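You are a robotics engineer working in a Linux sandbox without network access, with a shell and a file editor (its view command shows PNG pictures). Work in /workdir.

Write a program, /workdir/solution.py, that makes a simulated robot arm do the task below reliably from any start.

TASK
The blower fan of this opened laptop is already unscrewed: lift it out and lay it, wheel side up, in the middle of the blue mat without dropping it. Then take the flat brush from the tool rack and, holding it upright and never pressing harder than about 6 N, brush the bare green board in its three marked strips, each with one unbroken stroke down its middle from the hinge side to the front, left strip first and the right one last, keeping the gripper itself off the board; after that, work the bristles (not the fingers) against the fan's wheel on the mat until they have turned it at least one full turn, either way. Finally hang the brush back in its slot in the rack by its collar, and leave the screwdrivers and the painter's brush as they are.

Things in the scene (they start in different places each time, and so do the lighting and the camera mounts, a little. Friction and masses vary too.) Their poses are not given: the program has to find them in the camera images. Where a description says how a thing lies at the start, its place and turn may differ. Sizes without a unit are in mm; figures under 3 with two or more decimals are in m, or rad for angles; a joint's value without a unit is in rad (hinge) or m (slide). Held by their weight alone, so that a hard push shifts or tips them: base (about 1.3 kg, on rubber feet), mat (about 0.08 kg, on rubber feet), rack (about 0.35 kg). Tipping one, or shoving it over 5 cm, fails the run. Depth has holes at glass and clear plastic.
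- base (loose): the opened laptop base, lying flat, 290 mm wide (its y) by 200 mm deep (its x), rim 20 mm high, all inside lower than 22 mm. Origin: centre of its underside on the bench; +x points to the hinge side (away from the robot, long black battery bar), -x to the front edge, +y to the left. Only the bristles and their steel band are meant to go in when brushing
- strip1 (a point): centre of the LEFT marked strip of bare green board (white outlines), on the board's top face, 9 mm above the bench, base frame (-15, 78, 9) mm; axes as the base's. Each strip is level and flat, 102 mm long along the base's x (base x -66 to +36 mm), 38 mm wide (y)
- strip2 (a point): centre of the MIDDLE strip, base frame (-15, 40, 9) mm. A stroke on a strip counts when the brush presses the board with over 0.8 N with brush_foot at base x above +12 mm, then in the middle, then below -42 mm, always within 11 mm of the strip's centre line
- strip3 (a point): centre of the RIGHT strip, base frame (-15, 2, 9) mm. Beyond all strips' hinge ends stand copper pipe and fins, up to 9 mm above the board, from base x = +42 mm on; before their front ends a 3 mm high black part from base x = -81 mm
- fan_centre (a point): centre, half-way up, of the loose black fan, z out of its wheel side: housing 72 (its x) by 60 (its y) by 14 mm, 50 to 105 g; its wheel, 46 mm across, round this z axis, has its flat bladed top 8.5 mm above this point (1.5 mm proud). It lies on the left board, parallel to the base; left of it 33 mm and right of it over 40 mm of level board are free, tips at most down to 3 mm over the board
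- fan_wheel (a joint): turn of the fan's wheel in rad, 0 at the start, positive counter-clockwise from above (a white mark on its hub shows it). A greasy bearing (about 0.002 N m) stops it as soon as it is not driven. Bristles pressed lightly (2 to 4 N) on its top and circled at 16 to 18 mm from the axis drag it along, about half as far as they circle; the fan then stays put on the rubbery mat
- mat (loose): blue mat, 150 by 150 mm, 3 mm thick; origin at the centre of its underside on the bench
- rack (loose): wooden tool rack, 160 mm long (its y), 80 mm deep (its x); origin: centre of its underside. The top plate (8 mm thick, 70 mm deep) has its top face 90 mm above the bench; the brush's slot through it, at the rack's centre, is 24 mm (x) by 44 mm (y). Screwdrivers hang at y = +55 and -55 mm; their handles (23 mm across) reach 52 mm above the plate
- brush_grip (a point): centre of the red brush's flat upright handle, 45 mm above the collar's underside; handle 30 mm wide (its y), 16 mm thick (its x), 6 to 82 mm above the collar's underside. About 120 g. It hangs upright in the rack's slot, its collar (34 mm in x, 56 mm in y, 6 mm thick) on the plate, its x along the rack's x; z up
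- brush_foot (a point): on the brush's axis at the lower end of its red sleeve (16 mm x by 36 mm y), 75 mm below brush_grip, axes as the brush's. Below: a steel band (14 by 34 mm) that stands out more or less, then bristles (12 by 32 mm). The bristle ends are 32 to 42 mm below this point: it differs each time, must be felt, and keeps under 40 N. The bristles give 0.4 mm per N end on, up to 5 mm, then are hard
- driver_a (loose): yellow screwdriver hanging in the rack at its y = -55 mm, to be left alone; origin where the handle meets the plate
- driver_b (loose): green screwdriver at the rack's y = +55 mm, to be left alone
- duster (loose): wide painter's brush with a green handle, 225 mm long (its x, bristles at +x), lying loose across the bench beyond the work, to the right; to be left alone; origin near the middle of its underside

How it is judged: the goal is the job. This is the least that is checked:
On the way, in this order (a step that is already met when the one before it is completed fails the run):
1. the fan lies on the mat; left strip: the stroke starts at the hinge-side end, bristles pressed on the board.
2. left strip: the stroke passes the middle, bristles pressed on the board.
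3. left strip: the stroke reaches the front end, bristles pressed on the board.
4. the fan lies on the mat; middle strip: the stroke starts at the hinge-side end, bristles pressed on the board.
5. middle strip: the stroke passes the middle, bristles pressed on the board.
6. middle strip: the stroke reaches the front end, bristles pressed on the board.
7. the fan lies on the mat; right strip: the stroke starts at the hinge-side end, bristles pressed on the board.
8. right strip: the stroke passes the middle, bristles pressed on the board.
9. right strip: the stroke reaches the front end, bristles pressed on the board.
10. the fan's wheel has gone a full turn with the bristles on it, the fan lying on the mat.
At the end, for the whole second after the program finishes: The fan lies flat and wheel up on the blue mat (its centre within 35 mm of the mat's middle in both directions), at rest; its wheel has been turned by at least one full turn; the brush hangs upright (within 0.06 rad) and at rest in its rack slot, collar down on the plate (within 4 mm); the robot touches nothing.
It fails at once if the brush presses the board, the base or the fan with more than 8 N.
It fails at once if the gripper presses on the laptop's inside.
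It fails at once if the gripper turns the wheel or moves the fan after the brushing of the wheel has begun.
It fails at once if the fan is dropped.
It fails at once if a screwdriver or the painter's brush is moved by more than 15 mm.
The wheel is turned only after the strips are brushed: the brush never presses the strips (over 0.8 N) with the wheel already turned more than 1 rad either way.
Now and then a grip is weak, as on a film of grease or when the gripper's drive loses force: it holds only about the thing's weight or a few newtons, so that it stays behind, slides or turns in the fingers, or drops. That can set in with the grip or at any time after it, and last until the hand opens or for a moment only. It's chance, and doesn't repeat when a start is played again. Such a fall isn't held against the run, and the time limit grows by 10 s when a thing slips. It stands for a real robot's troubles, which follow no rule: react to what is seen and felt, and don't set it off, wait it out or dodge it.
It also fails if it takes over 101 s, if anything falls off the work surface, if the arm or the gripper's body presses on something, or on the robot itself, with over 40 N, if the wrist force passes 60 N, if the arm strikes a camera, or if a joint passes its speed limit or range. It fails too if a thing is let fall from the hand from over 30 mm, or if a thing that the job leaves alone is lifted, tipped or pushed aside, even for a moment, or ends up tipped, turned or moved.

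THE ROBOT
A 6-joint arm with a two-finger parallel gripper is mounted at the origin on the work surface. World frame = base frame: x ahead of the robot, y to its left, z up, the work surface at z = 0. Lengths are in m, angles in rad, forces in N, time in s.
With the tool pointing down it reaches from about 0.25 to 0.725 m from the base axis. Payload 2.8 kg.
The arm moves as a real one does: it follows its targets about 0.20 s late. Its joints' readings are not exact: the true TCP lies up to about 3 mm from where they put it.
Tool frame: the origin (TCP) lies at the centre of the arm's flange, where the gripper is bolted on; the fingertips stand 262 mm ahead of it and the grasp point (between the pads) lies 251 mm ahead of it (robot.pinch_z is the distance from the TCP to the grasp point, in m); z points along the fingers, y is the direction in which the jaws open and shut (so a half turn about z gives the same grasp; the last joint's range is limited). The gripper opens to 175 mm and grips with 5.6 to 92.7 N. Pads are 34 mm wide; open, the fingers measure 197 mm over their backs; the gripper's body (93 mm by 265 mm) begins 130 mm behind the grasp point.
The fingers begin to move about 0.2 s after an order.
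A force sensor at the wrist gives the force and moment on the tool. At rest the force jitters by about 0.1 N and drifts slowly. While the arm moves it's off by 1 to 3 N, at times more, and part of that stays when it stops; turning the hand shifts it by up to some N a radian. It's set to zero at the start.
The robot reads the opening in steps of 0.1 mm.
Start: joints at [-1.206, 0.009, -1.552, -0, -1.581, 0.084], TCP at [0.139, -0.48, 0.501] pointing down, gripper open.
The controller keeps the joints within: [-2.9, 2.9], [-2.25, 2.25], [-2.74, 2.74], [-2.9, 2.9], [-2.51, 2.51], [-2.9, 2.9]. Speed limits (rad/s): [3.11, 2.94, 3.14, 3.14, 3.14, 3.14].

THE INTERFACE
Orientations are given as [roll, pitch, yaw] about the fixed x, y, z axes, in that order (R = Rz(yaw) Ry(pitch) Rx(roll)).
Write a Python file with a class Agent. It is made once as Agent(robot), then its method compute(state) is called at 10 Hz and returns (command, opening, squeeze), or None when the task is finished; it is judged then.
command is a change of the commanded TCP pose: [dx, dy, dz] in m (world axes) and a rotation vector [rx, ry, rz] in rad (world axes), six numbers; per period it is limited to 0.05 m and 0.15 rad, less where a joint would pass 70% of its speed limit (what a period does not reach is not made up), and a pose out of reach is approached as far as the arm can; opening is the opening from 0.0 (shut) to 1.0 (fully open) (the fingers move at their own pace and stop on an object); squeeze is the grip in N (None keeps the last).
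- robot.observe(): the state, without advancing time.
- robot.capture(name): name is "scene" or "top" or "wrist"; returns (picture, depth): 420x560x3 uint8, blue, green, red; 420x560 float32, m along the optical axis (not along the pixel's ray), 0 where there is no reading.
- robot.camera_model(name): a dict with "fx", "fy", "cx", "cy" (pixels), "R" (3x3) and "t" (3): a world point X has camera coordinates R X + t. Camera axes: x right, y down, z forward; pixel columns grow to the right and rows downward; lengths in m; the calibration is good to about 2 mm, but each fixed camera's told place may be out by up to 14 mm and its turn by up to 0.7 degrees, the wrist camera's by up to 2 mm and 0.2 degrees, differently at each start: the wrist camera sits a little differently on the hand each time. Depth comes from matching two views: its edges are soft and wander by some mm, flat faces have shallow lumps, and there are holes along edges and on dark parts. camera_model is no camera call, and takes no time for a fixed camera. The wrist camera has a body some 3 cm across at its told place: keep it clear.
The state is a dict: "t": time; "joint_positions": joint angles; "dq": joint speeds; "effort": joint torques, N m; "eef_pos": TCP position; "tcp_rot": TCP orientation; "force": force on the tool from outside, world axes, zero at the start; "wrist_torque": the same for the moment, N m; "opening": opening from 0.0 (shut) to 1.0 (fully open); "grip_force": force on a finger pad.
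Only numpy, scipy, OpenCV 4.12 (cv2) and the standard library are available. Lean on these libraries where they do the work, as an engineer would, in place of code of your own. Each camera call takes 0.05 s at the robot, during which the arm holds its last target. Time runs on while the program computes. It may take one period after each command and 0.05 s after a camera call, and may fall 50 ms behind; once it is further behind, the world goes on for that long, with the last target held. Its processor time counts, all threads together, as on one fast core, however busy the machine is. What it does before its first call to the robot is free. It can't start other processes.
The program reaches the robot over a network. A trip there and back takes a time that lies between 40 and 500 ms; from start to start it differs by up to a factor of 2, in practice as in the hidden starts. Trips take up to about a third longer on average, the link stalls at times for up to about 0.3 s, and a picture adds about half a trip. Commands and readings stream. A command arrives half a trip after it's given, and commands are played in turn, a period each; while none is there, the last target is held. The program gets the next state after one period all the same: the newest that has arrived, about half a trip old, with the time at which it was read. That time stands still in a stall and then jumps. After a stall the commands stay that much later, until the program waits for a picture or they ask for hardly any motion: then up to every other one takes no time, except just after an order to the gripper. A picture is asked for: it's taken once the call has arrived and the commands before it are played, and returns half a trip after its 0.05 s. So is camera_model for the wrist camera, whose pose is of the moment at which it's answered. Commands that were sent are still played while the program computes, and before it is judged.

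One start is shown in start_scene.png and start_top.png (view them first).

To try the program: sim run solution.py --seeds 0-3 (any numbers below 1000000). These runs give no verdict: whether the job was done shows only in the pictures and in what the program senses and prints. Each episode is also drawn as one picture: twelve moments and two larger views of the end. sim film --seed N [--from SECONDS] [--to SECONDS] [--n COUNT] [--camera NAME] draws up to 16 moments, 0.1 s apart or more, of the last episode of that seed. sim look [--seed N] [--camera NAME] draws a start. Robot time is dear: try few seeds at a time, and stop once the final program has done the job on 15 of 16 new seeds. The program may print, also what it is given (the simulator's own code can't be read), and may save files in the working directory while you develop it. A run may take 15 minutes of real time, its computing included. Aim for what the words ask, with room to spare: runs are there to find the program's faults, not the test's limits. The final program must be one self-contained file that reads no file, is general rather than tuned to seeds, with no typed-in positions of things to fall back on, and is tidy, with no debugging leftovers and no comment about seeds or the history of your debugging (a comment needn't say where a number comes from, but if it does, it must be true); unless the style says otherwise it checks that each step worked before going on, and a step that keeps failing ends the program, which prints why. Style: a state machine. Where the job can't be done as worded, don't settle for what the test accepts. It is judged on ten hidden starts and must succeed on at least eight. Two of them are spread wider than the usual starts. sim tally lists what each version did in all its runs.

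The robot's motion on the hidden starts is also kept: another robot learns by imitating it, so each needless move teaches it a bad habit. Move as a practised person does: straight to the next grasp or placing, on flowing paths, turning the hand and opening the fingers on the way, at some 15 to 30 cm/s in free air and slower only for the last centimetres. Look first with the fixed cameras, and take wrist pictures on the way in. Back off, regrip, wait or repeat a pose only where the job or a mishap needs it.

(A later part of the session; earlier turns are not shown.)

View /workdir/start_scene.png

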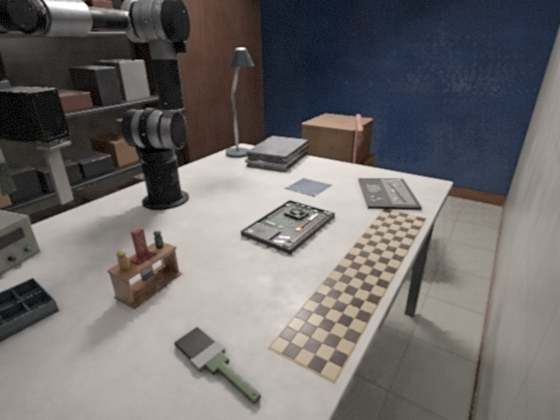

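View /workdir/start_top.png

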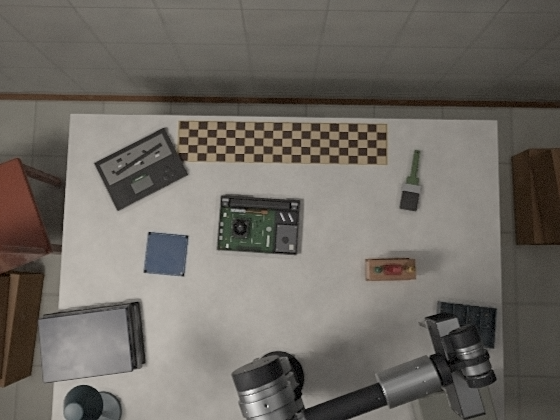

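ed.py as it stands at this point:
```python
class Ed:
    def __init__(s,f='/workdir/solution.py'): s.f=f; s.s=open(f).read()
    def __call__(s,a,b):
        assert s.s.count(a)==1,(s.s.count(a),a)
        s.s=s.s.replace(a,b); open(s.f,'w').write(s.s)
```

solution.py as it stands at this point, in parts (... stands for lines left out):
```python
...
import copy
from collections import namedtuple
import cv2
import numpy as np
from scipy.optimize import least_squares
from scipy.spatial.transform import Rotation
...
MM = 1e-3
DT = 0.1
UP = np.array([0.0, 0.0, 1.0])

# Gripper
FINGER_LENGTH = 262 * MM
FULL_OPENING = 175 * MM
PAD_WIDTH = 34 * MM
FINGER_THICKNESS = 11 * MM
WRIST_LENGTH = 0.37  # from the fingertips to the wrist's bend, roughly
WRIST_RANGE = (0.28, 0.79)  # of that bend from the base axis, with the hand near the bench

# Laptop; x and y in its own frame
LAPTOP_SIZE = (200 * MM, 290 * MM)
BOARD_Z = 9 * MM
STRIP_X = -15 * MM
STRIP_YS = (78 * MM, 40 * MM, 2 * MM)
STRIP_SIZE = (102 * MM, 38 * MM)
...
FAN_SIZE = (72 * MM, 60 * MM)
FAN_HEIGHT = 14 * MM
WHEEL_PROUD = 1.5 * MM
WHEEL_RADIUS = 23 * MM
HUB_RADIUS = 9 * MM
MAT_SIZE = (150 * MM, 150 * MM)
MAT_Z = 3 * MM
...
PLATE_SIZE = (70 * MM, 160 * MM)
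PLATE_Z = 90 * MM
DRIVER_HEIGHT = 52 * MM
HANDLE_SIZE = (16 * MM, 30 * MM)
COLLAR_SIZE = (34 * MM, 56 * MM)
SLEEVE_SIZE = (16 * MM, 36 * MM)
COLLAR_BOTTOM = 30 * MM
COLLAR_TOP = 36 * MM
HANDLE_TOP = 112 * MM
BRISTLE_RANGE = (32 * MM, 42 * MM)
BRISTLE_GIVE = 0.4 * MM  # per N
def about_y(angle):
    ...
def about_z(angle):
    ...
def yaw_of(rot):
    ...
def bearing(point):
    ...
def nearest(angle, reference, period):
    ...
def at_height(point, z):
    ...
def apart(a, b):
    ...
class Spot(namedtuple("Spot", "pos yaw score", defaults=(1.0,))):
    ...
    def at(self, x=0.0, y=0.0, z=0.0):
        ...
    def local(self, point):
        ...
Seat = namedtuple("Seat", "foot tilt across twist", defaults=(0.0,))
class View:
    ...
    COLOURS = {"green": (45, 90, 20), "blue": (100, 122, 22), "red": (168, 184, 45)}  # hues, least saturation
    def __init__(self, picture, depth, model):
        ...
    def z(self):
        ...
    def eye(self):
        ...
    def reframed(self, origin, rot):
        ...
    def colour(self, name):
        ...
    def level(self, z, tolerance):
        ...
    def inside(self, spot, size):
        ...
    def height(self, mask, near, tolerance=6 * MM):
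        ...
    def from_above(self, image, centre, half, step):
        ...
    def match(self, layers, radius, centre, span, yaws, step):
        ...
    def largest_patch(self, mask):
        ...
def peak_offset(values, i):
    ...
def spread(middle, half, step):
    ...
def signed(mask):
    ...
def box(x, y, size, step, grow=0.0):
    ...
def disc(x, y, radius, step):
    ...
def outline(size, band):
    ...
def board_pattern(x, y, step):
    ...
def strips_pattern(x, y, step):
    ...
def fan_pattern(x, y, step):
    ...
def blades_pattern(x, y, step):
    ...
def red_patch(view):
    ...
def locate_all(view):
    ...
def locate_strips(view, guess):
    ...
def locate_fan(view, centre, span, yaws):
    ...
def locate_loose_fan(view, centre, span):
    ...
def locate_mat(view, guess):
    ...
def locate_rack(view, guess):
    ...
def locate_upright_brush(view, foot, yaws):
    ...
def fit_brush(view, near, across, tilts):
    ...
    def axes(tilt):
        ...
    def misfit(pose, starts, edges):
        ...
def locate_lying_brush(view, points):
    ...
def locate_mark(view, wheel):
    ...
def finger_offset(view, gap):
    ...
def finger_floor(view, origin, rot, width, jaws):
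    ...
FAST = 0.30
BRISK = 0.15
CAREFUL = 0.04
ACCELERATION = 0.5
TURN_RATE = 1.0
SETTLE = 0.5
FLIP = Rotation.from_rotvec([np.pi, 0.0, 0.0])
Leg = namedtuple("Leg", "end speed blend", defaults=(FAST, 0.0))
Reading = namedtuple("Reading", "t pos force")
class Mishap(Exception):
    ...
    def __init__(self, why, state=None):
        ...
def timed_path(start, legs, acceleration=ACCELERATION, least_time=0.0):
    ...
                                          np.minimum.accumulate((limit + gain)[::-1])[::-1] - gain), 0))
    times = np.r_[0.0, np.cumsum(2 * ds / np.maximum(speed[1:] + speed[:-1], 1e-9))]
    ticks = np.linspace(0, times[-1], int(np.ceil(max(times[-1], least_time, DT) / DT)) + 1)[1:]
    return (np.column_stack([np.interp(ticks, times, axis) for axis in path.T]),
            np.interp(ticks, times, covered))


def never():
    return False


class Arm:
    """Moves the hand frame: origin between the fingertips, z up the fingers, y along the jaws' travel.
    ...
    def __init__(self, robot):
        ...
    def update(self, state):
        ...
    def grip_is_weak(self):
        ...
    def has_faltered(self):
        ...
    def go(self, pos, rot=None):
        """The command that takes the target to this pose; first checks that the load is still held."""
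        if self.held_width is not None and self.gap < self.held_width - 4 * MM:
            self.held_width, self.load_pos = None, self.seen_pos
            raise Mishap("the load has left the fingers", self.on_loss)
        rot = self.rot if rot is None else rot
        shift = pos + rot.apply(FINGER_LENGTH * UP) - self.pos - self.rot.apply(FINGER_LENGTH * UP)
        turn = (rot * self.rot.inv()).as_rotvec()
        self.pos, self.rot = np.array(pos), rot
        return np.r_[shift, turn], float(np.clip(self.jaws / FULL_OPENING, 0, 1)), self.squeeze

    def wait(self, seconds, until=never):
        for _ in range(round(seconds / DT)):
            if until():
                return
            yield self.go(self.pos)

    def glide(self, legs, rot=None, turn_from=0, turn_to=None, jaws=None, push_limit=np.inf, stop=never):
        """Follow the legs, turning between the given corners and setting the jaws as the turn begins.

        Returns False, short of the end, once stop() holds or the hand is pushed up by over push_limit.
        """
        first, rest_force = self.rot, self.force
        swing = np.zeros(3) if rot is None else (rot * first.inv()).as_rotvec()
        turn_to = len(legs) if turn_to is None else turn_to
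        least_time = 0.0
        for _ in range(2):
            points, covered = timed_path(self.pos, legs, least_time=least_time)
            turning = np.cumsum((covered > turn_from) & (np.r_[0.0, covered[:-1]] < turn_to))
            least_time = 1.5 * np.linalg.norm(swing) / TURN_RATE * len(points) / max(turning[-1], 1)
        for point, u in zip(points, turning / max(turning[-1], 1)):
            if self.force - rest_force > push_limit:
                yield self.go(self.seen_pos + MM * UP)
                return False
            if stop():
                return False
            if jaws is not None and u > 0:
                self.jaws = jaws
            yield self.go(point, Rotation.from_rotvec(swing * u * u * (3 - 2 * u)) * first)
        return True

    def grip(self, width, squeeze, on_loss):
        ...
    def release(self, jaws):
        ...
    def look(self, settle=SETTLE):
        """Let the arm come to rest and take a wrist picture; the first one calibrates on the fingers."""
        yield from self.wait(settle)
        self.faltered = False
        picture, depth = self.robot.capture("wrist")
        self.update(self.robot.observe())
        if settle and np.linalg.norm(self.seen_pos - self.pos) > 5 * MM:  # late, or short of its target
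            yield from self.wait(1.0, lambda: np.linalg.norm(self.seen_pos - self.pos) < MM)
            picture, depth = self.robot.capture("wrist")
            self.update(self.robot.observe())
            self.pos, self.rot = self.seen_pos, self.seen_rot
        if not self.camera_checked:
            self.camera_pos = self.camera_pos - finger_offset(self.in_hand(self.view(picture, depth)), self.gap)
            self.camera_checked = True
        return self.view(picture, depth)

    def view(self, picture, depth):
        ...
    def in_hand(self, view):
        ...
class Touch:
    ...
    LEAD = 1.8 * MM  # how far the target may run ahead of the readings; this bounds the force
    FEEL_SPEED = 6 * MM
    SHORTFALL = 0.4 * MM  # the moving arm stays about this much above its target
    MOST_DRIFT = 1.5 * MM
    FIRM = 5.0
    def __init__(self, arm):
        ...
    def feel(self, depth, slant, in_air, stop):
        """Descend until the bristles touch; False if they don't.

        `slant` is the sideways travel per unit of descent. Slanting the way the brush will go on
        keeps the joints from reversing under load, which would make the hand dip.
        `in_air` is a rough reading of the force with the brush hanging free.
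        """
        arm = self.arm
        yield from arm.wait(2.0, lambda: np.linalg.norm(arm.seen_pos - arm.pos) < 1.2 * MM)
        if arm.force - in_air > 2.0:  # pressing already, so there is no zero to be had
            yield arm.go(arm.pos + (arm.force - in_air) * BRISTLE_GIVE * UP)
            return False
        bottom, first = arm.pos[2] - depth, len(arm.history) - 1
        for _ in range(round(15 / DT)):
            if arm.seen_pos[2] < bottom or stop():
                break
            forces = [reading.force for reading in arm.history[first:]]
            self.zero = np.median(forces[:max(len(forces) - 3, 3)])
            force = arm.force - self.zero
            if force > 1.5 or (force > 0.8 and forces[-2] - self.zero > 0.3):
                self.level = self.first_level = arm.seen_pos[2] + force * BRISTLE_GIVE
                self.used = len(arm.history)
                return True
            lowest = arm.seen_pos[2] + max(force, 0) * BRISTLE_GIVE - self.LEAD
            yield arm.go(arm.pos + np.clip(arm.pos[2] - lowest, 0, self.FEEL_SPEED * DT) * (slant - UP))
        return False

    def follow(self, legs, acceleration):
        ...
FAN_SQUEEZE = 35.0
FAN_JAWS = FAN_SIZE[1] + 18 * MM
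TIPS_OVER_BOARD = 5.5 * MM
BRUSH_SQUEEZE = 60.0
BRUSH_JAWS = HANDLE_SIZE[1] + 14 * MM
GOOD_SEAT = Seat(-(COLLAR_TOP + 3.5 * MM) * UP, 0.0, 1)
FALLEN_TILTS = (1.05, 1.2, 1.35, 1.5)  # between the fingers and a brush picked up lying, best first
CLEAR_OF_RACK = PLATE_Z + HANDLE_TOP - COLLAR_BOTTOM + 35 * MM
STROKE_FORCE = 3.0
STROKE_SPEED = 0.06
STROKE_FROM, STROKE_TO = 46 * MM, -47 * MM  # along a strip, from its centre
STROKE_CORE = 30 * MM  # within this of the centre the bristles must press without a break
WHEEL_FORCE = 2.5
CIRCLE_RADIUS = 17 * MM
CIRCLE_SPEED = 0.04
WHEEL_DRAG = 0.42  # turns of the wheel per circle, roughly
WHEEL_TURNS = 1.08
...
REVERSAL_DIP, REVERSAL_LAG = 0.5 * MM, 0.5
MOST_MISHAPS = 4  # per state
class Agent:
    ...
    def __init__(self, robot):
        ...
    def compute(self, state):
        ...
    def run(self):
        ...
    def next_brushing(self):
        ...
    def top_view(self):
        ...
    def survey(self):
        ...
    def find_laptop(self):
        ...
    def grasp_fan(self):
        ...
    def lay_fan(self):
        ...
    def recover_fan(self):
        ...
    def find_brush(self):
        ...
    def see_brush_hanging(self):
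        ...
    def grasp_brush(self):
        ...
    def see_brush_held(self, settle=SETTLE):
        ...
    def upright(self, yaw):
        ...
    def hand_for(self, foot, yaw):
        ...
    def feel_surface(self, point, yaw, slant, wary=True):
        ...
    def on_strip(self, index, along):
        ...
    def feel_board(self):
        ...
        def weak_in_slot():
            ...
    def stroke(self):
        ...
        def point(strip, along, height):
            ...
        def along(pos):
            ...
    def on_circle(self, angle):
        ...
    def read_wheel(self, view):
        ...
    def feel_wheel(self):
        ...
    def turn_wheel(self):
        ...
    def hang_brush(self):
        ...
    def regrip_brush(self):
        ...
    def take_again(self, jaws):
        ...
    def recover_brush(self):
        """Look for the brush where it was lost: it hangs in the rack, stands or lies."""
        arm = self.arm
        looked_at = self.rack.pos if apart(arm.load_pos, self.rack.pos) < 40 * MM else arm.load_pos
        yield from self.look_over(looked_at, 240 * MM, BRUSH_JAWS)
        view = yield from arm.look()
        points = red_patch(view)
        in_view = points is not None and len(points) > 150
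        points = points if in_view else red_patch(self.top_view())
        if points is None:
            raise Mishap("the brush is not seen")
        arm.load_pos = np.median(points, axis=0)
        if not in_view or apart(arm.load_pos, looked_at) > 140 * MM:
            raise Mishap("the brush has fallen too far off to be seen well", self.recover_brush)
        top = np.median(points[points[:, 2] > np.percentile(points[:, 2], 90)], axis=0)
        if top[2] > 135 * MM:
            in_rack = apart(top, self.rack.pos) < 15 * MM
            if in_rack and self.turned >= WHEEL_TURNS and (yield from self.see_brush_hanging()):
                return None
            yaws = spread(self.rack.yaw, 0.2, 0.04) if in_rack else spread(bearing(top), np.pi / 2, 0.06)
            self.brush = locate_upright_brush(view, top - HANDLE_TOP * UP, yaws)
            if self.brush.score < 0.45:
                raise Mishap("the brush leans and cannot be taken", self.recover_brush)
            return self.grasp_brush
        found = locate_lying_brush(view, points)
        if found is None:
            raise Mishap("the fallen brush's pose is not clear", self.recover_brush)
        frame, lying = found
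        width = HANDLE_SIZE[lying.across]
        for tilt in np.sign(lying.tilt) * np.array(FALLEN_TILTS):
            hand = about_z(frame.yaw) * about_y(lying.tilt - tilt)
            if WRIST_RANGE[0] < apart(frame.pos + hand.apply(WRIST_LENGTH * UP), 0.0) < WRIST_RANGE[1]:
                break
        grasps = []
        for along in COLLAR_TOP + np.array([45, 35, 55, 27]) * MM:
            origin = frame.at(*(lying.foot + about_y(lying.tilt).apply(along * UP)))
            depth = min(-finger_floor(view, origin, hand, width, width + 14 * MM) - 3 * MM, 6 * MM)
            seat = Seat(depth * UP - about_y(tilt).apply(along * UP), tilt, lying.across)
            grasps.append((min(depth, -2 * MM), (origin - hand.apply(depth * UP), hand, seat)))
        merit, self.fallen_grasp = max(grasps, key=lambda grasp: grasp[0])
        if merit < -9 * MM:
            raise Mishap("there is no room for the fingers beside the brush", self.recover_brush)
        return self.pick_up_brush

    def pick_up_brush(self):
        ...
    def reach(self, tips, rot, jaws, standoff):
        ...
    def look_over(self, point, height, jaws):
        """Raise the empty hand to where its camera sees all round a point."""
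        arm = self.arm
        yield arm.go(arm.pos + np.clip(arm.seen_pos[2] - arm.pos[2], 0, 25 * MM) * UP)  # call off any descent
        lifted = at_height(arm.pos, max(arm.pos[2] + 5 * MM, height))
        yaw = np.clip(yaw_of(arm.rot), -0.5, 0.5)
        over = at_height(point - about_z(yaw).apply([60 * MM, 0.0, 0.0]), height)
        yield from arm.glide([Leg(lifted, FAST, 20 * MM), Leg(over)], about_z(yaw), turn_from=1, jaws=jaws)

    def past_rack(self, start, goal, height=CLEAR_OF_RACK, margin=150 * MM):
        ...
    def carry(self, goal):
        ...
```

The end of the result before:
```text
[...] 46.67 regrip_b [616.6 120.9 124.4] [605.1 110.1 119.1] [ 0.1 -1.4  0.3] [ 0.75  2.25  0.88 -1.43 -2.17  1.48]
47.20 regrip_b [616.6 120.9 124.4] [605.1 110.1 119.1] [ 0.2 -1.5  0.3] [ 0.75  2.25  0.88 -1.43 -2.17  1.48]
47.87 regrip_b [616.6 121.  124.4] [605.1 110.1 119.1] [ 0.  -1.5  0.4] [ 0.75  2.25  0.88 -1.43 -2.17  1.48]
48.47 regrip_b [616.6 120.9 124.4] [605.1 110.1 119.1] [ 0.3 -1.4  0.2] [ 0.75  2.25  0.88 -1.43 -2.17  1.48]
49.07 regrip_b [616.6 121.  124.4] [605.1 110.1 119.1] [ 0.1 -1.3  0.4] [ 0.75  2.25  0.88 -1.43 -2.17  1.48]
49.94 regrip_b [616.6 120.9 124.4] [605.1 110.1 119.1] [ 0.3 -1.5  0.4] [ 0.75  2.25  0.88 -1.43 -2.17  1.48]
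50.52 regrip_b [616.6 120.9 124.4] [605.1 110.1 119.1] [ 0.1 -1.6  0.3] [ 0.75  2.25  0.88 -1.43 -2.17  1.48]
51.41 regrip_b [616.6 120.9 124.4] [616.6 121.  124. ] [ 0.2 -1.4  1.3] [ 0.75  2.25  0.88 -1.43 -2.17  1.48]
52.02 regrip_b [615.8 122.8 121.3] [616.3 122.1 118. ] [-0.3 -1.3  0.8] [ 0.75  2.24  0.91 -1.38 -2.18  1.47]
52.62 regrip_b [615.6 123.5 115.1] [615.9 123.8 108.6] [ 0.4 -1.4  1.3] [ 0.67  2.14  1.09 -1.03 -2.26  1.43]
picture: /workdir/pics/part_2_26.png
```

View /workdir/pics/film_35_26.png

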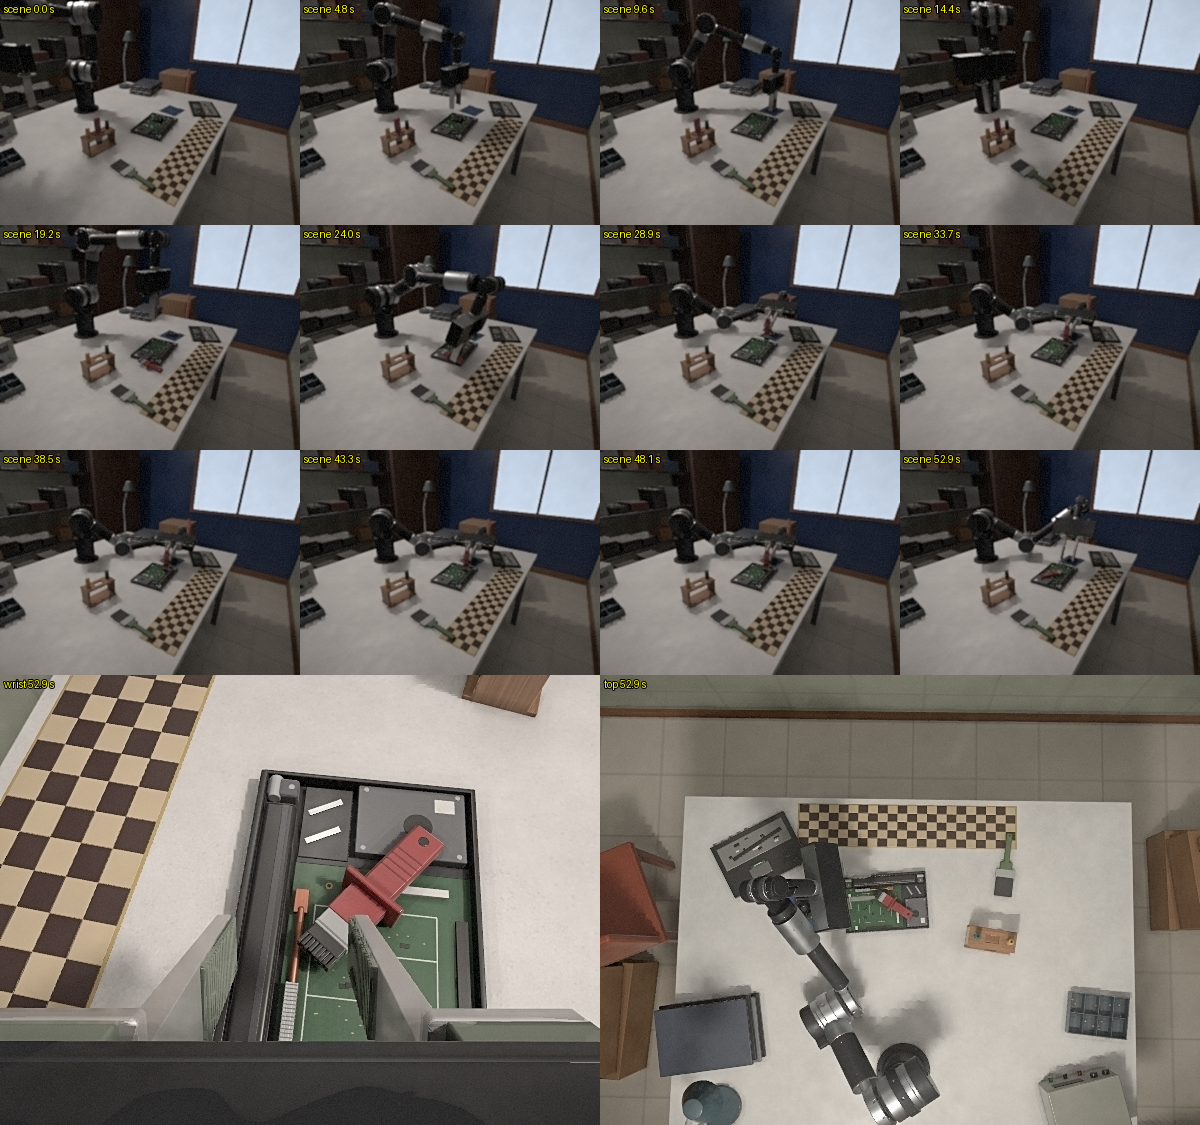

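```bash
cd /workdir; python3 - <<'E'
from ed import Ed
R=Ed()
R('''WRIST_LENGTH = 0.37  # from the fingertips to the wrist's bend, roughly
WRIST_RANGE = (0.28, 0.79)  # of that bend from the base axis, with the hand near the bench
''','''
# Arm, roughly
WRIST_LENGTH = 0.377  # from the fingertips to the wrist's bend
SHOULDER = np.array([0.0, 0.0, 0.26])
WRIST_RANGE = (0.30, 0.82)  # from the shoulder; further out the elbow may flip over
''')
R("# Gripper\n","# Gripper\n")
R('''def never():''','''def shoulder_to_wrist(pos, rot):
    return pos + rot.apply(WRIST_LENGTH * UP) - SHOULDER


def never():''')
R('''        rot = self.rot if rot is None else rot
''','''        rot = self.rot if rot is None else rot
        stretch = shoulder_to_wrist(pos, rot)
        pos = pos - stretch * max(1 - WRIST_RANGE[1] / np.linalg.norm(stretch), 0.0)
''')
R("self.pos, self.rot = np.array(pos), rot","self.pos, self.rot = pos, rot")
R('''            if WRIST_RANGE[0] < apart(frame.pos + hand.apply(WRIST_LENGTH * UP), 0.0) < WRIST_RANGE[1]:
''','''            if WRIST_RANGE[0] < np.linalg.norm(shoulder_to_wrist(frame.pos, hand)) < WRIST_RANGE[1] - 40 * MM:
''')
R('''    def wait(self, seconds, until=never):''','''    def halt(self):
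        """The command that calls off a descent: the target goes back up to the last reading."""
        return self.go(self.pos + np.clip(self.seen_pos[2] + MM - self.pos[2], 0, 30 * MM) * UP)

    def wait(self, seconds, until=never):''')
R('''            if self.force - rest_force > push_limit:
                yield self.go(self.seen_pos + MM * UP)
                return False
            if stop():
                return False
''','''            if stop() or self.force - rest_force > push_limit:
                yield self.halt()
                return False
''')
R('''        yield arm.go(arm.pos + np.clip(arm.seen_pos[2] - arm.pos[2], 0, 25 * MM) * UP)  # call off any descent
''','''        yield arm.halt()
''')
R('''        if settle and np.linalg.norm(self.seen_pos - self.pos) > 5 * MM:  # late, or short of its target
''','''        if settle and self.force < 3 and np.linalg.norm(self.seen_pos - self.pos) > 5 * MM:  # late or fallen short
''')
R('''        yield from arm.wait(2.0, lambda: np.linalg.norm(arm.seen_pos - arm.pos) < 1.2 * MM)
        if arm.force - in_air > 2.0:  # pressing already, so there is no zero to be had
            yield arm.go(arm.pos + (arm.force - in_air) * BRISTLE_GIVE * UP)
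            return False
''','''        yield from arm.wait(2.0, lambda: stop() or np.linalg.norm(arm.seen_pos - arm.pos) < 1.2 * MM)
        if stop() or arm.force - in_air > 2.0:  # it may be pressing already, so there is no zero to be had
            yield arm.halt()
            return False
''')
E
sed -n '/^# -* motion/,$p' solution.py; awk 'length>120' solution.py
```

```text
# --------------------------------------------------------------------------- motion

FAST = 0.30
BRISK = 0.15
CAREFUL = 0.04
ACCELERATION = 0.5
TURN_RATE = 1.0
SETTLE = 0.5
FLIP = Rotation.from_rotvec([np.pi, 0.0, 0.0])

Leg = namedtuple("Leg", "end speed blend", defaults=(FAST, 0.0))
Reading = namedtuple("Reading", "t pos force")


class Mishap(Exception):
    """Something went wrong; `state` is the state that deals with it, or None to give up."""

    def __init__(self, why, state=None):
        super().__init__(why)
        self.state = state


def timed_path(start, legs, acceleration=ACCELERATION, least_time=0.0):
    """One point per period along straight legs with rounded corners, from rest to rest.

    Returns the points and, for each, how many legs have been covered.
    """
    corners = np.array([start] + [leg.end for leg in legs], float)
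    lengths = np.maximum(np.linalg.norm(np.diff(corners, axis=0), axis=1), 1e-9)
    at = np.r_[0.0, np.cumsum(lengths)]
    s = np.linspace(0, at[-1], max(int(at[-1] / (0.25 * MM)), 8))
    path = np.column_stack([np.interp(s, at, axis) for axis in corners.T])
    for i, leg in enumerate(legs[:-1], 1):
        blend = min(leg.blend, lengths[i - 1] * (1.0 if i == 1 else 0.5),
                    lengths[i] * (1.0 if i == len(legs) - 1 else 0.5))
        near = abs(s - at[i]) < blend
        if near.any():
            bend = (corners[i + 1] - corners[i]) / lengths[i] - (corners[i] - corners[i - 1]) / lengths[i - 1]
            path[near] += np.outer((blend - abs(s[near] - at[i])) ** 2 / (4 * blend), bend)
    covered = np.interp(s, at, np.arange(len(at)))
    steps = np.diff(path, axis=0)
    ds = np.maximum(np.linalg.norm(steps, axis=1), 1e-12)
    curvature = np.linalg.norm(np.diff(steps / ds[:, None], axis=0), axis=1) / ds[1:]
    limit = np.array([leg.speed for leg in legs])[np.minimum(covered.astype(int), len(legs) - 1)] ** 2
    limit[1:-1] = np.minimum(limit[1:-1], 2 * acceleration / np.maximum(curvature, 1e-6))
    limit[[0, -1]] = 0.0
    gain = 2 * acceleration * np.r_[0.0, np.cumsum(ds)]
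    speed = np.sqrt(np.maximum(np.minimum(np.minimum.accumulate(limit - gain) + gain,
                                          np.minimum.accumulate((limit + gain)[::-1])[::-1] - gain), 0))
    times = np.r_[0.0, np.cumsum(2 * ds / np.maximum(speed[1:] + speed[:-1], 1e-9))]
    ticks = np.linspace(0, times[-1], int(np.ceil(max(times[-1], least_time, DT) / DT)) + 1)[1:]
    return (np.column_stack([np.interp(ticks, times, axis) for axis in path.T]),
            np.interp(ticks, times, covered))


def shoulder_to_wrist(pos, rot):
    return pos + rot.apply(WRIST_LENGTH * UP) - SHOULDER


def never():
    return False


class Arm:
    """Moves the hand frame: origin between the fingertips, z up the fingers, y along the jaws' travel.

    `pos` and `rot` are its target, `seen_pos` and `seen_rot` its last reading.
    The motion methods are generators that yield one command per period.
    """

    def __init__(self, robot):
        self.robot = robot
        self.history = []
        self.held_width = self.on_loss = self.gripped_at = None
        self.faltered = False  # whether the grip has been weak since the last picture
        self.load_pos = None  # where the last load left the fingers
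        self.update(robot.observe())
        self.pos, self.rot = self.seen_pos, self.seen_rot
        self.jaws, self.squeeze = self.gap, None
        self.lens = robot.camera_model("wrist")
        R, t = np.asarray(self.lens["R"]), np.asarray(self.lens["t"])
        self.camera_rot = self.rot.inv().as_matrix() @ R.T
        self.camera_pos = self.rot.inv().apply(-R.T @ t - self.pos)
        self.camera_checked = False

    def update(self, state):
        self.time = state["t"]
        self.seen_rot = Rotation.from_euler("xyz", state["tcp_rot"]) * FLIP
        self.seen_pos = state["eef_pos"] - self.seen_rot.apply(FINGER_LENGTH * UP)
        self.force = state["force"][2]
        self.gap = state["opening"] * FULL_OPENING
        self.grip_force = state["grip_force"]
        self.faltered = self.faltered or self.grip_is_weak()
        if not self.history or self.time > self.history[-1].t:
            self.history.append(Reading(self.time, self.seen_pos, self.force))

    def grip_is_weak(self):
        settled = self.held_width is not None and self.time > self.gripped_at + 0.15
        return settled and self.grip_force < 0.9 * self.squeeze

    def has_faltered(self):
        return self.faltered

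    def go(self, pos, rot=None):
        """The command that takes the target to this pose; first checks that the load is still held."""
        if self.held_width is not None and self.gap < self.held_width - 4 * MM:
            self.held_width, self.load_pos = None, self.seen_pos
            raise Mishap("the load has left the fingers", self.on_loss)
        rot = self.rot if rot is None else rot
        stretch = shoulder_to_wrist(pos, rot)
        pos = pos - stretch * max(1 - WRIST_RANGE[1] / np.linalg.norm(stretch), 0.0)
        shift = pos + rot.apply(FINGER_LENGTH * UP) - self.pos - self.rot.apply(FINGER_LENGTH * UP)
        turn = (rot * self.rot.inv()).as_rotvec()
        self.pos, self.rot = pos, rot
        return np.r_[shift, turn], float(np.clip(self.jaws / FULL_OPENING, 0, 1)), self.squeeze

    def halt(self):
        """The command that calls off a descent: the target goes back up to the last reading."""
        return self.go(self.pos + np.clip(self.seen_pos[2] + MM - self.pos[2], 0, 30 * MM) * UP)

    def wait(self, seconds, until=never):
        for _ in range(round(seconds / DT)):
            if until():
                return
            yield self.go(self.pos)

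    def glide(self, legs, rot=None, turn_from=0, turn_to=None, jaws=None, push_limit=np.inf, stop=never):
        """Follow the legs, turning between the given corners and setting the jaws as the turn begins.

        Returns False, short of the end, once stop() holds or the hand is pushed up by over push_limit.
        """
        first, rest_force = self.rot, self.force
        swing = np.zeros(3) if rot is None else (rot * first.inv()).as_rotvec()
        turn_to = len(legs) if turn_to is None else turn_to
        least_time = 0.0
        for _ in range(2):
            points, covered = timed_path(self.pos, legs, least_time=least_time)
            turning = np.cumsum((covered > turn_from) & (np.r_[0.0, covered[:-1]] < turn_to))
            least_time = 1.5 * np.linalg.norm(swing) / TURN_RATE * len(points) / max(turning[-1], 1)
        for point, u in zip(points, turning / max(turning[-1], 1)):
            if stop() or self.force - rest_force > push_limit:
                yield self.halt()
                return False
            if jaws is not None and u > 0:
                self.jaws = jaws
            yield self.go(point, Rotation.from_rotvec(swing * u * u * (3 - 2 * u)) * first)
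        return True

    def grip(self, width, squeeze, on_loss):
        """Close on a thing of this width. Missing it, or losing it later, leads to the state on_loss."""
        yield from self.wait(0.2)
        self.jaws, self.squeeze = 0.0, squeeze
        yield from self.wait(2.0, lambda: self.gap < width - 4 * MM or (self.gap < width + MM and self.grip_force > 3))
        if abs(self.gap - width) > 3 * MM:
            yield from self.release(self.gap + 14 * MM)
            raise Mishap("the fingers have not closed on the thing", on_loss)
        self.held_width, self.on_loss, self.gripped_at, self.faltered = width, on_loss, self.time, False

    def release(self, jaws):
        self.held_width, self.load_pos, self.jaws = None, self.seen_pos, jaws
        clear = min(self.gap + 3 * MM, jaws - MM)
        yield from self.wait(2.0, lambda: self.gap > clear)

    def look(self, settle=SETTLE):
        """Let the arm come to rest and take a wrist picture; the first one calibrates on the fingers."""
        yield from self.wait(settle)
        self.faltered = False
        picture, depth = self.robot.capture("wrist")
        self.update(self.robot.observe())
        if settle and self.force < 3 and np.linalg.norm(self.seen_pos - self.pos) > 5 * MM:  # late or fallen short
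            yield from self.wait(1.0, lambda: np.linalg.norm(self.seen_pos - self.pos) < MM)
            picture, depth = self.robot.capture("wrist")
            self.update(self.robot.observe())
            self.pos, self.rot = self.seen_pos, self.seen_rot
        if not self.camera_checked:
            self.camera_pos = self.camera_pos - finger_offset(self.in_hand(self.view(picture, depth)), self.gap)
            self.camera_checked = True
        return self.view(picture, depth)

    def view(self, picture, depth):
        R = (self.seen_rot.as_matrix() @ self.camera_rot).T
        eye = self.seen_pos + self.seen_rot.apply(self.camera_pos)
        return View(picture, depth, dict(self.lens, R=R, t=-R @ eye))

    def in_hand(self, view):
        """The picture just taken, in the hand's frame."""
        return view.reframed(self.seen_pos, self.seen_rot)


class Touch:
    """Finds a level surface with the bristles and keeps them pressed on it.

    `level` is the hand's height at first touch. Each reading of height and force gives it anew,
    whatever the reading's age, so the link's delay cannot make the pressing oscillate.
    """

    LEAD = 1.8 * MM  # how far the target may run ahead of the readings; this bounds the force
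    FEEL_SPEED = 6 * MM
    SHORTFALL = 0.4 * MM  # the moving arm stays about this much above its target
    MOST_DRIFT = 1.5 * MM
    FIRM = 5.0

    def __init__(self, arm):
        self.arm = arm
        self.level = self.first_level = None
        self.zero = 0.0
        self.used = 0

    def feel(self, depth, slant, in_air, stop):
        """Descend until the bristles touch; False if they don't.

        `slant` is the sideways travel per unit of descent. Slanting the way the brush will go on
        keeps the joints from reversing under load, which would make the hand dip.
        `in_air` is a rough reading of the force with the brush hanging free.
        """
        arm = self.arm
        yield from arm.wait(2.0, lambda: stop() or np.linalg.norm(arm.seen_pos - arm.pos) < 1.2 * MM)
        if stop() or arm.force - in_air > 2.0:  # it may be pressing already, so there is no zero to be had
            yield arm.halt()
            return False
        bottom, first = arm.pos[2] - depth, len(arm.history) - 1
        for _ in range(round(15 / DT)):
            if arm.seen_pos[2] < bottom or stop():
                break
            forces = [reading.force for reading in arm.history[first:]]
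            self.zero = np.median(forces[:max(len(forces) - 3, 3)])
            force = arm.force - self.zero
            if force > 1.5 or (force > 0.8 and forces[-2] - self.zero > 0.3):
                self.level = self.first_level = arm.seen_pos[2] + force * BRISTLE_GIVE
                self.used = len(arm.history)
                return True
            lowest = arm.seen_pos[2] + max(force, 0) * BRISTLE_GIVE - self.LEAD
            yield arm.go(arm.pos + np.clip(arm.pos[2] - lowest, 0, self.FEEL_SPEED * DT) * (slant - UP))
        return False

    def follow(self, legs, acceleration):
        """Follow legs whose heights count from the level; returns the share done before any slip."""
        arm = self.arm
        points, _ = timed_path(arm.pos - (self.level - self.SHORTFALL) * UP, legs, acceleration)
        for done, point in enumerate(points):
            for reading in arm.history[self.used:]:
                force = reading.force - self.zero
                error = reading.pos[2] + force * BRISTLE_GIVE - self.level
                if force > self.FIRM:
                    self.level += 0.6 * error
                elif reading.pos[2] < self.level - 0.5 * MM:
                    self.level += 0.2 * error
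            self.used = len(arm.history)
            if arm.faltered or abs(self.level - self.first_level) > self.MOST_DRIFT:
                yield arm.go(arm.pos + max(self.level - self.first_level, 0.5 * MM) * UP)
                return done / len(points)
            yield arm.go(point + (self.level - self.SHORTFALL) * UP)
        return 1.0


# --------------------------------------------------------------------------- the job

FAN_SQUEEZE = 35.0
FAN_JAWS = FAN_SIZE[1] + 18 * MM
TIPS_OVER_BOARD = 5.5 * MM
BRUSH_SQUEEZE = 60.0
BRUSH_JAWS = HANDLE_SIZE[1] + 14 * MM
GOOD_SEAT = Seat(-(COLLAR_TOP + 3.5 * MM) * UP, 0.0, 1)
FALLEN_TILTS = (1.05, 1.2, 1.35, 1.5)  # between the fingers and a brush picked up lying, best first
CLEAR_OF_RACK = PLATE_Z + HANDLE_TOP - COLLAR_BOTTOM + 35 * MM

STROKE_FORCE = 3.0
STROKE_SPEED = 0.06
STROKE_FROM, STROKE_TO = 46 * MM, -47 * MM  # along a strip, from its centre
STROKE_CORE = 30 * MM  # within this of the centre the bristles must press without a break

WHEEL_FORCE = 2.5
CIRCLE_RADIUS = 17 * MM
CIRCLE_SPEED = 0.04
WHEEL_DRAG = 0.42  # turns of the wheel per circle, roughly
WHEEL_TURNS = 1.08
# Joint friction makes the hand dip just past the circle's outermost point and rise past its innermost.
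REVERSAL_DIP, REVERSAL_LAG = 0.5 * MM, 0.5

MOST_MISHAPS = 4  # per state


class Agent:
    """A state machine: each state is a generator that yields commands and returns the next state."""

    def __init__(self, robot):
        self.robot = robot
        self.arm = Arm(robot)
        self.touch = Touch(self.arm)
        self.strips = self.mat = self.rack = None
        self.fan = self.fan_grasp = None
        self.brush = self.fallen_grasp = None
        self.seat = GOOD_SEAT
        self.bristles = BRISTLE_RANGE
        self.strips_done = 0
        self.sense = 1.0
        self.mark = None
        self.circled = self.turned = 0.0
        self.commands = self.run()

    def compute(self, state):
        self.arm.update(state)
        return next(self.commands, None)

    def run(self):
        state, mishaps = self.survey, {}
        while state:
            try:
                state = yield from state()
            except Mishap as mishap:
                name = state.__name__
                mishaps[name] = mishaps.get(name, 0) + 1
                if mishap.state is None or mishaps[name] > MOST_MISHAPS:
                    print(f"{self.arm.time:.1f} s: giving up in {name}: {mishap}")
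                    return
                print(f"{self.arm.time:.1f} s: in {name}: {mishap}; going to {mishap.state.__name__}")
                state = mishap.state
        print(f"{self.arm.time:.1f} s: done; the wheel has made {self.turned:.2f} turns")

    def next_brushing(self):
        """The state that goes on with the job once the brush is in the hand."""
        if self.strips_done < len(STRIP_YS):
            return self.feel_board
        return self.feel_wheel if self.turned < WHEEL_TURNS else self.hang_brush

    def top_view(self):
        return View(*self.robot.capture("top"), self.robot.camera_model("top"))

    # ---- the fan
< truncated lines 330-529 >
...anded - 4 * MM, sunk), 0.025),
                Leg(point(index, STROKE_TO, sunk), STROKE_SPEED, 2 * MM),
                Leg(point(index, STROKE_TO - 7 * MM, 8 * MM), STROKE_SPEED)]
        if (yield from touch.follow(legs, 0.15)) < 1:
            raise Mishap("the brush is slipping", self.regrip_brush)
        yield from arm.wait(1.0, lambda: along(arm.seen_pos) < -STROKE_CORE)
        begun = first + int(np.argmax([along(reading.pos) for reading in arm.history[first:]]))
        forces = [r.force - touch.zero for r in arm.history[begun:] if abs(along(r.pos)) < STROKE_CORE]
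        if len(forces) < 3 or np.convolve(forces, [0.5, 0.5], "valid").min() < 1.2:
            raise Mishap("the bristles have left the board in mid-stroke", self.regrip_brush)
        self.strips_done += 1
        if self.strips_done == len(STRIP_YS):
            return self.feel_wheel
        legs = [Leg(point(index + 1, STROKE_FROM - 25 * MM, touch.level + 10 * MM), 0.2, 15 * MM),
                Leg(point(index + 1, STROKE_FROM, touch.level + 3 * MM), BRISK)]
        if not (yield from arm.glide(legs, stop=arm.has_faltered)):
            raise Mishap("the grip has gone weak", self.regrip_brush)
        return self.stroke

    # ---- the wheel

    def on_circle(self, angle):
        """A point of the wheel's top; with the brush at angle 0 the camera sees the hub."""
        offset = about_z(self.strips.yaw + self.sense * angle).apply([-CIRCLE_RADIUS, 0.0, WHEEL_PROUD])
        return self.fan.pos + offset

    def read_wheel(self, view):
        """Find the fan on the mat and add the mark's turn since the last picture; False if they are not seen."""
        fan = locate_fan(view, self.fan.pos, 20 * MM, spread(self.fan.yaw, 0.2, 0.05))
        mark = locate_mark(view, fan.at(z=WHEEL_PROUD)) if fan.score > 0.35 else None
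        if mark is None:
            return False
        if abs(self.mat.local(fan.pos)[:2]).max() > 33 * MM:
            raise Mishap("the fan has left the middle of the mat")
        self.fan, mark = fan, self.sense * (mark - fan.yaw) / (2 * np.pi)
        if self.mark is not None:
            self.turned += nearest(mark - self.mark, WHEEL_DRAG * self.circled, 1.0)
        self.mark, self.circled = mark, 0.0
        return True

    def feel_wheel(self):
        arm, yaw = self.arm, self.strips.yaw
        if self.mark is None:
            self.sense = 1.0 if bearing(self.fan.pos) < yaw else -1.0  # so that the brush sets off outwards
        over = self.hand_for(self.fan.pos + about_z(yaw).apply([-35 * MM, 0, BRISTLE_RANGE[1] + 30 * MM]), yaw)
        yield from arm.glide(self.carry(over), self.upright(yaw), turn_from=1)
        view, firm = yield from self.see_brush_held()
        if not firm:
            raise Mishap("the brush is not held firmly", self.regrip_brush)
        if not self.read_wheel(view):
            raise Mishap("the fan's wheel is not seen", self.feel_wheel)
        if self.turned >= WHEEL_TURNS:
            return self.hang_brush
        slant = about_z(yaw).apply([0.0, -self.sense, 0.0]) * (1.0 if self.bristles != BRISTLE_RANGE else 0.5)
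        if not (yield from self.feel_surface(self.on_circle(0) - 4 * MM * slant, yaw, slant)):
            self.bristles = BRISTLE_RANGE
            raise Mishap("the wheel is not felt", self.regrip_brush)
        return self.turn_wheel

    def turn_wheel(self):
        circles = int(np.ceil((WHEEL_TURNS - self.turned) / WHEEL_DRAG))
        legs = []
        for angle in np.linspace(0, 2 * np.pi * circles, 18 * circles + 1)[1:]:
            point = self.on_circle(angle)
            past_outermost = self.sense * (bearing(point - self.fan.pos) - bearing(self.fan.pos))
            height = -WHEEL_FORCE * BRISTLE_GIVE + REVERSAL_DIP * np.cos(past_outermost - REVERSAL_LAG) ** 9
            legs.append(Leg(at_height(self.hand_for(point, self.strips.yaw), height), CIRCLE_SPEED, 3 * MM))
        done = yield from self.touch.follow(legs, 0.1)
        self.circled += done * circles
        if done < 1:
            raise Mishap("the brush is slipping", self.regrip_brush)
        view, firm = yield from self.see_brush_held()
        before, seen = self.turned, self.read_wheel(view)
        if not firm and self.turned < WHEEL_TURNS:
            raise Mishap("the brush is not held firmly", self.regrip_brush)
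        if not seen:
            raise Mishap("the fan's wheel is not seen", self.feel_wheel)
        if self.turned - before < 0.1 * circles:
            raise Mishap("the wheel does not follow the bristles", self.feel_wheel)
        return self.turn_wheel if self.turned < WHEEL_TURNS else self.hang_brush

    # ---- putting the brush back

    def hang_brush(self):
        arm, yaw = self.arm, self.rack.yaw
        if apart(arm.pos, self.rack.pos) > 15 * MM:
            over = self.hand_for(self.rack.at(z=BRISTLE_RANGE[1] + 25 * MM), yaw)
            yield from arm.glide(self.carry(over), self.upright(yaw), turn_from=1)
        view, _ = yield from self.see_brush_held()
        rack = locate_rack(view, self.rack)
        if rack.score > 0.4 and apart(rack.pos, self.rack.pos) > 2 * MM:
            self.rack, yaw = rack, rack.yaw
        seat = self.hand_for(self.rack.at(z=-COLLAR_BOTTOM), yaw)
        legs = [Leg(at_height(seat, max(min(arm.pos[2] - 10 * MM, seat[2] + 82 * MM), seat[2] + 9 * MM)), BRISK, 4 * MM),
                Leg(seat + 8 * MM * UP, 0.1), Leg(seat, CAREFUL / 2)]
        pushed = not (yield from arm.glide(legs, self.upright(yaw), turn_to=1, push_limit=6.0))
        if pushed and arm.pos[2] > seat[2] + 4 * MM:
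            yield from arm.glide([Leg(arm.pos + 10 * MM * UP, BRISK)])
            raise Mishap("the brush does not go into the slot", self.hang_brush)
        yield from arm.wait(0.2)
        if self.turned < WHEEL_TURNS:
            return (yield from self.take_again(BRUSH_JAWS))
        yield from arm.release(BRUSH_JAWS)
        yield from arm.glide([Leg(at_height(arm.pos, CLEAR_OF_RACK))])
        if not (yield from self.see_brush_hanging()):
            raise Mishap("the brush does not hang in its slot", self.recover_brush)
        return None

    # ---- when the brush slips or falls

    def regrip_brush(self):
        """Stand the brush on the board or on the wheel, let go, and take it again squarely."""
        arm = self.arm
        faltered = arm.faltered
        _, firm = yield from self.see_brush_held()
        if faltered and firm:  # the weakness has passed and left the brush fit for work
            return self.next_brushing()
        shortest, longest = self.bristles
        end = arm.pos + arm.rot.apply(self.seat.foot - about_y(self.seat.tilt).apply(longest * UP))
        if self.mark is None and apart(end, self.strips.pos) < apart(end, self.fan.pos):
            x, y, _ = self.strips.local(end)
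            point = self.strips.at(np.clip(x, -50 * MM, STROKE_FROM), np.clip(y, -40 * MM, 40 * MM))
        else:
            share = min(12 * MM / max(apart(end, self.fan.pos), MM), 1.0)
            point = at_height(self.fan.pos + share * (end - self.fan.pos), self.fan.pos[2] + WHEEL_PROUD)
        yaw = yaw_of(arm.rot) + self.seat.twist
        if end[2] < point[2] + 2 * MM:  # it may be standing already, and may not follow the hand up
            longest += max(end[2] - point[2] + 2 * MM, shortest - longest) - 2 * MM
            self.bristles = (shortest, longest + MM)
        yield from self.feel_surface(point, yaw, np.zeros(3), wary=False)
        self.bristles = BRISTLE_RANGE
        yield from self.see_brush_held()
        return (yield from self.take_again(COLLAR_SIZE[1] + 8 * MM))

    def take_again(self, jaws):
        """Let go of the brush where it stands or hangs, and close on it squarely."""
        arm = self.arm
        foot, yaw = arm.pos + arm.rot.apply(self.seat.foot), yaw_of(arm.rot) + self.seat.twist
        yield from arm.release(jaws)
        yield from arm.glide([Leg(foot - GOOD_SEAT.foot + 4 * MM * UP, 0.08)], about_z(yaw))
        if self.seat.across != GOOD_SEAT.across:
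            yield from arm.glide([Leg(arm.pos + MM * UP)], about_z(nearest(yaw + np.pi / 2, bearing(foot), np.pi)))
        yield from arm.wait(0.2)
        yield from arm.grip(HANDLE_SIZE[1], BRUSH_SQUEEZE, self.recover_brush)
        self.seat = GOOD_SEAT
        return self.next_brushing()

    def recover_brush(self):
        """Look for the brush where it was lost: it hangs in the rack, stands or lies."""
        arm = self.arm
        looked_at = self.rack.pos if apart(arm.load_pos, self.rack.pos) < 40 * MM else arm.load_pos
        yield from self.look_over(looked_at, 240 * MM, BRUSH_JAWS)
        view = yield from arm.look()
        points = red_patch(view)
        in_view = points is not None and len(points) > 150
        points = points if in_view else red_patch(self.top_view())
        if points is None:
            raise Mishap("the brush is not seen")
        arm.load_pos = np.median(points, axis=0)
        if not in_view or apart(arm.load_pos, looked_at) > 140 * MM:
            raise Mishap("the brush has fallen too far off to be seen well", self.recover_brush)
        top = np.median(points[points[:, 2] > np.percentile(points[:, 2], 90)], axis=0)
        if top[2] > 135 * MM:
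            in_rack = apart(top, self.rack.pos) < 15 * MM
            if in_rack and self.turned >= WHEEL_TURNS and (yield from self.see_brush_hanging()):
                return None
            yaws = spread(self.rack.yaw, 0.2, 0.04) if in_rack else spread(bearing(top), np.pi / 2, 0.06)
            self.brush = locate_upright_brush(view, top - HANDLE_TOP * UP, yaws)
            if self.brush.score < 0.45:
                raise Mishap("the brush leans and cannot be taken", self.recover_brush)
            return self.grasp_brush
        found = locate_lying_brush(view, points)
        if found is None:
            raise Mishap("the fallen brush's pose is not clear", self.recover_brush)
        frame, lying = found
        width = HANDLE_SIZE[lying.across]
        for tilt in np.sign(lying.tilt) * np.array(FALLEN_TILTS):
            hand = about_z(frame.yaw) * about_y(lying.tilt - tilt)
            if WRIST_RANGE[0] < np.linalg.norm(shoulder_to_wrist(frame.pos, hand)) < WRIST_RANGE[1] - 40 * MM:
                break
        grasps = []
        for along in COLLAR_TOP + np.array([45, 35, 55, 27]) * MM:
            origin = frame.at(*(lying.foot + about_y(lying.tilt).apply(along * UP)))
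            depth = min(-finger_floor(view, origin, hand, width, width + 14 * MM) - 3 * MM, 6 * MM)
            seat = Seat(depth * UP - about_y(tilt).apply(along * UP), tilt, lying.across)
            grasps.append((min(depth, -2 * MM), (origin - hand.apply(depth * UP), hand, seat)))
        merit, self.fallen_grasp = max(grasps, key=lambda grasp: grasp[0])
        if merit < -9 * MM:
            raise Mishap("there is no room for the fingers beside the brush", self.recover_brush)
        return self.pick_up_brush

    def pick_up_brush(self):
        """Take the lying brush with a leaning hand and swing it upright over the next work."""
        arm = self.arm
        tips, rot, self.seat = self.fallen_grasp
        width = HANDLE_SIZE[self.seat.across]
        yield from self.reach(tips, rot, width + 14 * MM, 60 * MM)
        yield from arm.grip(width, BRUSH_SQUEEZE, self.recover_brush)
        stand = self.strips.pos if self.strips_done < len(STRIP_YS) else self.fan.pos
        # The hand will lean across the arm, where the wrist is free, and away from a rack nearby.
        if apart(stand, self.rack.pos) < 0.45:
            side = np.copysign(1.0, (bearing(self.rack.pos) - bearing(stand)) * self.seat.tilt)
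        else:
            side = np.copysign(1.0, yaw_of(rot) - bearing(tips))
        yaw = bearing(stand) + side * np.pi / 2
        over = self.hand_for(stand + (BRISTLE_RANGE[1] + 40 * MM) * UP, yaw)
        high = max(over[2], CLEAR_OF_RACK + 60 * MM if apart(tips, self.rack.pos) < 0.2 else 0.0)
        legs = [Leg(at_height(tips, high), BRISK, 30 * MM), Leg(at_height(over, high), BRISK)]
        yield from arm.glide(legs, about_z(0.65 * (yaw - yaw_of(rot))) * rot, turn_from=1)
        yield from arm.glide([Leg(over + MM * UP, BRISK)], self.upright(yaw))
        return self.regrip_brush

    # ---- paths

    def reach(self, tips, rot, jaws, standoff):
        """Bring the open fingers to a grasp, the last stretch along their own length."""
        back = rot.apply(UP)
        legs = [Leg(tips + standoff * back, FAST, 12 * MM), Leg(tips + 10 * MM * back, BRISK), Leg(tips, CAREFUL)]
        if not (yield from self.arm.glide(legs, rot, turn_to=1, jaws=jaws, push_limit=12.0)):
            raise Mishap("the fingers have met something on the way in")

    def look_over(self, point, height, jaws):
        """Raise the empty hand to where its camera sees all round a point."""
        arm = self.arm
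        yield arm.halt()
        lifted = at_height(arm.pos, max(arm.pos[2] + 5 * MM, height))
        yaw = np.clip(yaw_of(arm.rot), -0.5, 0.5)
        over = at_height(point - about_z(yaw).apply([60 * MM, 0.0, 0.0]), height)
        yield from arm.glide([Leg(lifted, FAST, 20 * MM), Leg(over)], about_z(yaw), turn_from=1, jaws=jaws)

    def past_rack(self, start, goal, height=CLEAR_OF_RACK, margin=150 * MM):
        """Legs to the goal that keep the hand at this height while it passes near the rack."""
        line = np.linspace(start, goal, 60)
        near = np.flatnonzero(apart(line, self.rack.pos) < margin)
        vias = [line[i] for i in np.unique(near[[0, -1]]) if 0 < i < len(line) - 1] if near.size else []
        return [Leg(at_height(via, height), FAST, 50 * MM) for via in vias if via[2] < height] + [Leg(goal)]

    def carry(self, goal):
        """Legs that take the brush straight up, then clear of the laptop and the screwdrivers to the goal."""
        start = self.arm.pos
        hang = BRISTLE_RANGE[1] - self.seat.foot[2]
        high = PLATE_Z + DRIVER_HEIGHT + hang + 15 * MM
        if apart(start, self.rack.pos) < 40 * MM:  # leave beside the screwdriver, in case the brush has slid
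            x, y, _ = np.sign(self.rack.local(goal))
            beside = at_height(self.rack.at(45 * MM * x, 40 * MM * y), high)
            return [Leg(at_height(start, high), 0.2, 30 * MM), Leg(beside, FAST, 30 * MM), Leg(goal)]
        lifted = at_height(start, max(start[2] + MM, hang + 50 * MM))
        legs = [Leg(lifted, 0.2, 20 * MM)]
        if apart(goal, self.rack.pos) < 40 * MM:
            above = at_height(goal, high)
            return legs + self.past_rack(lifted, above, high, 110 * MM)[:-1] + [Leg(above, FAST, 20 * MM), Leg(goal, BRISK)]
        return legs + self.past_rack(lifted, goal, high, 110 * MM)
        legs = [Leg(at_height(seat, max(min(arm.pos[2] - 10 * MM, seat[2] + 82 * MM), seat[2] + 9 * MM)), BRISK, 4 * MM),
            return legs + self.past_rack(lifted, above, high, 110 * MM)[:-1] + [Leg(above, FAST, 20 * MM), Leg(goal, BRISK)]
```

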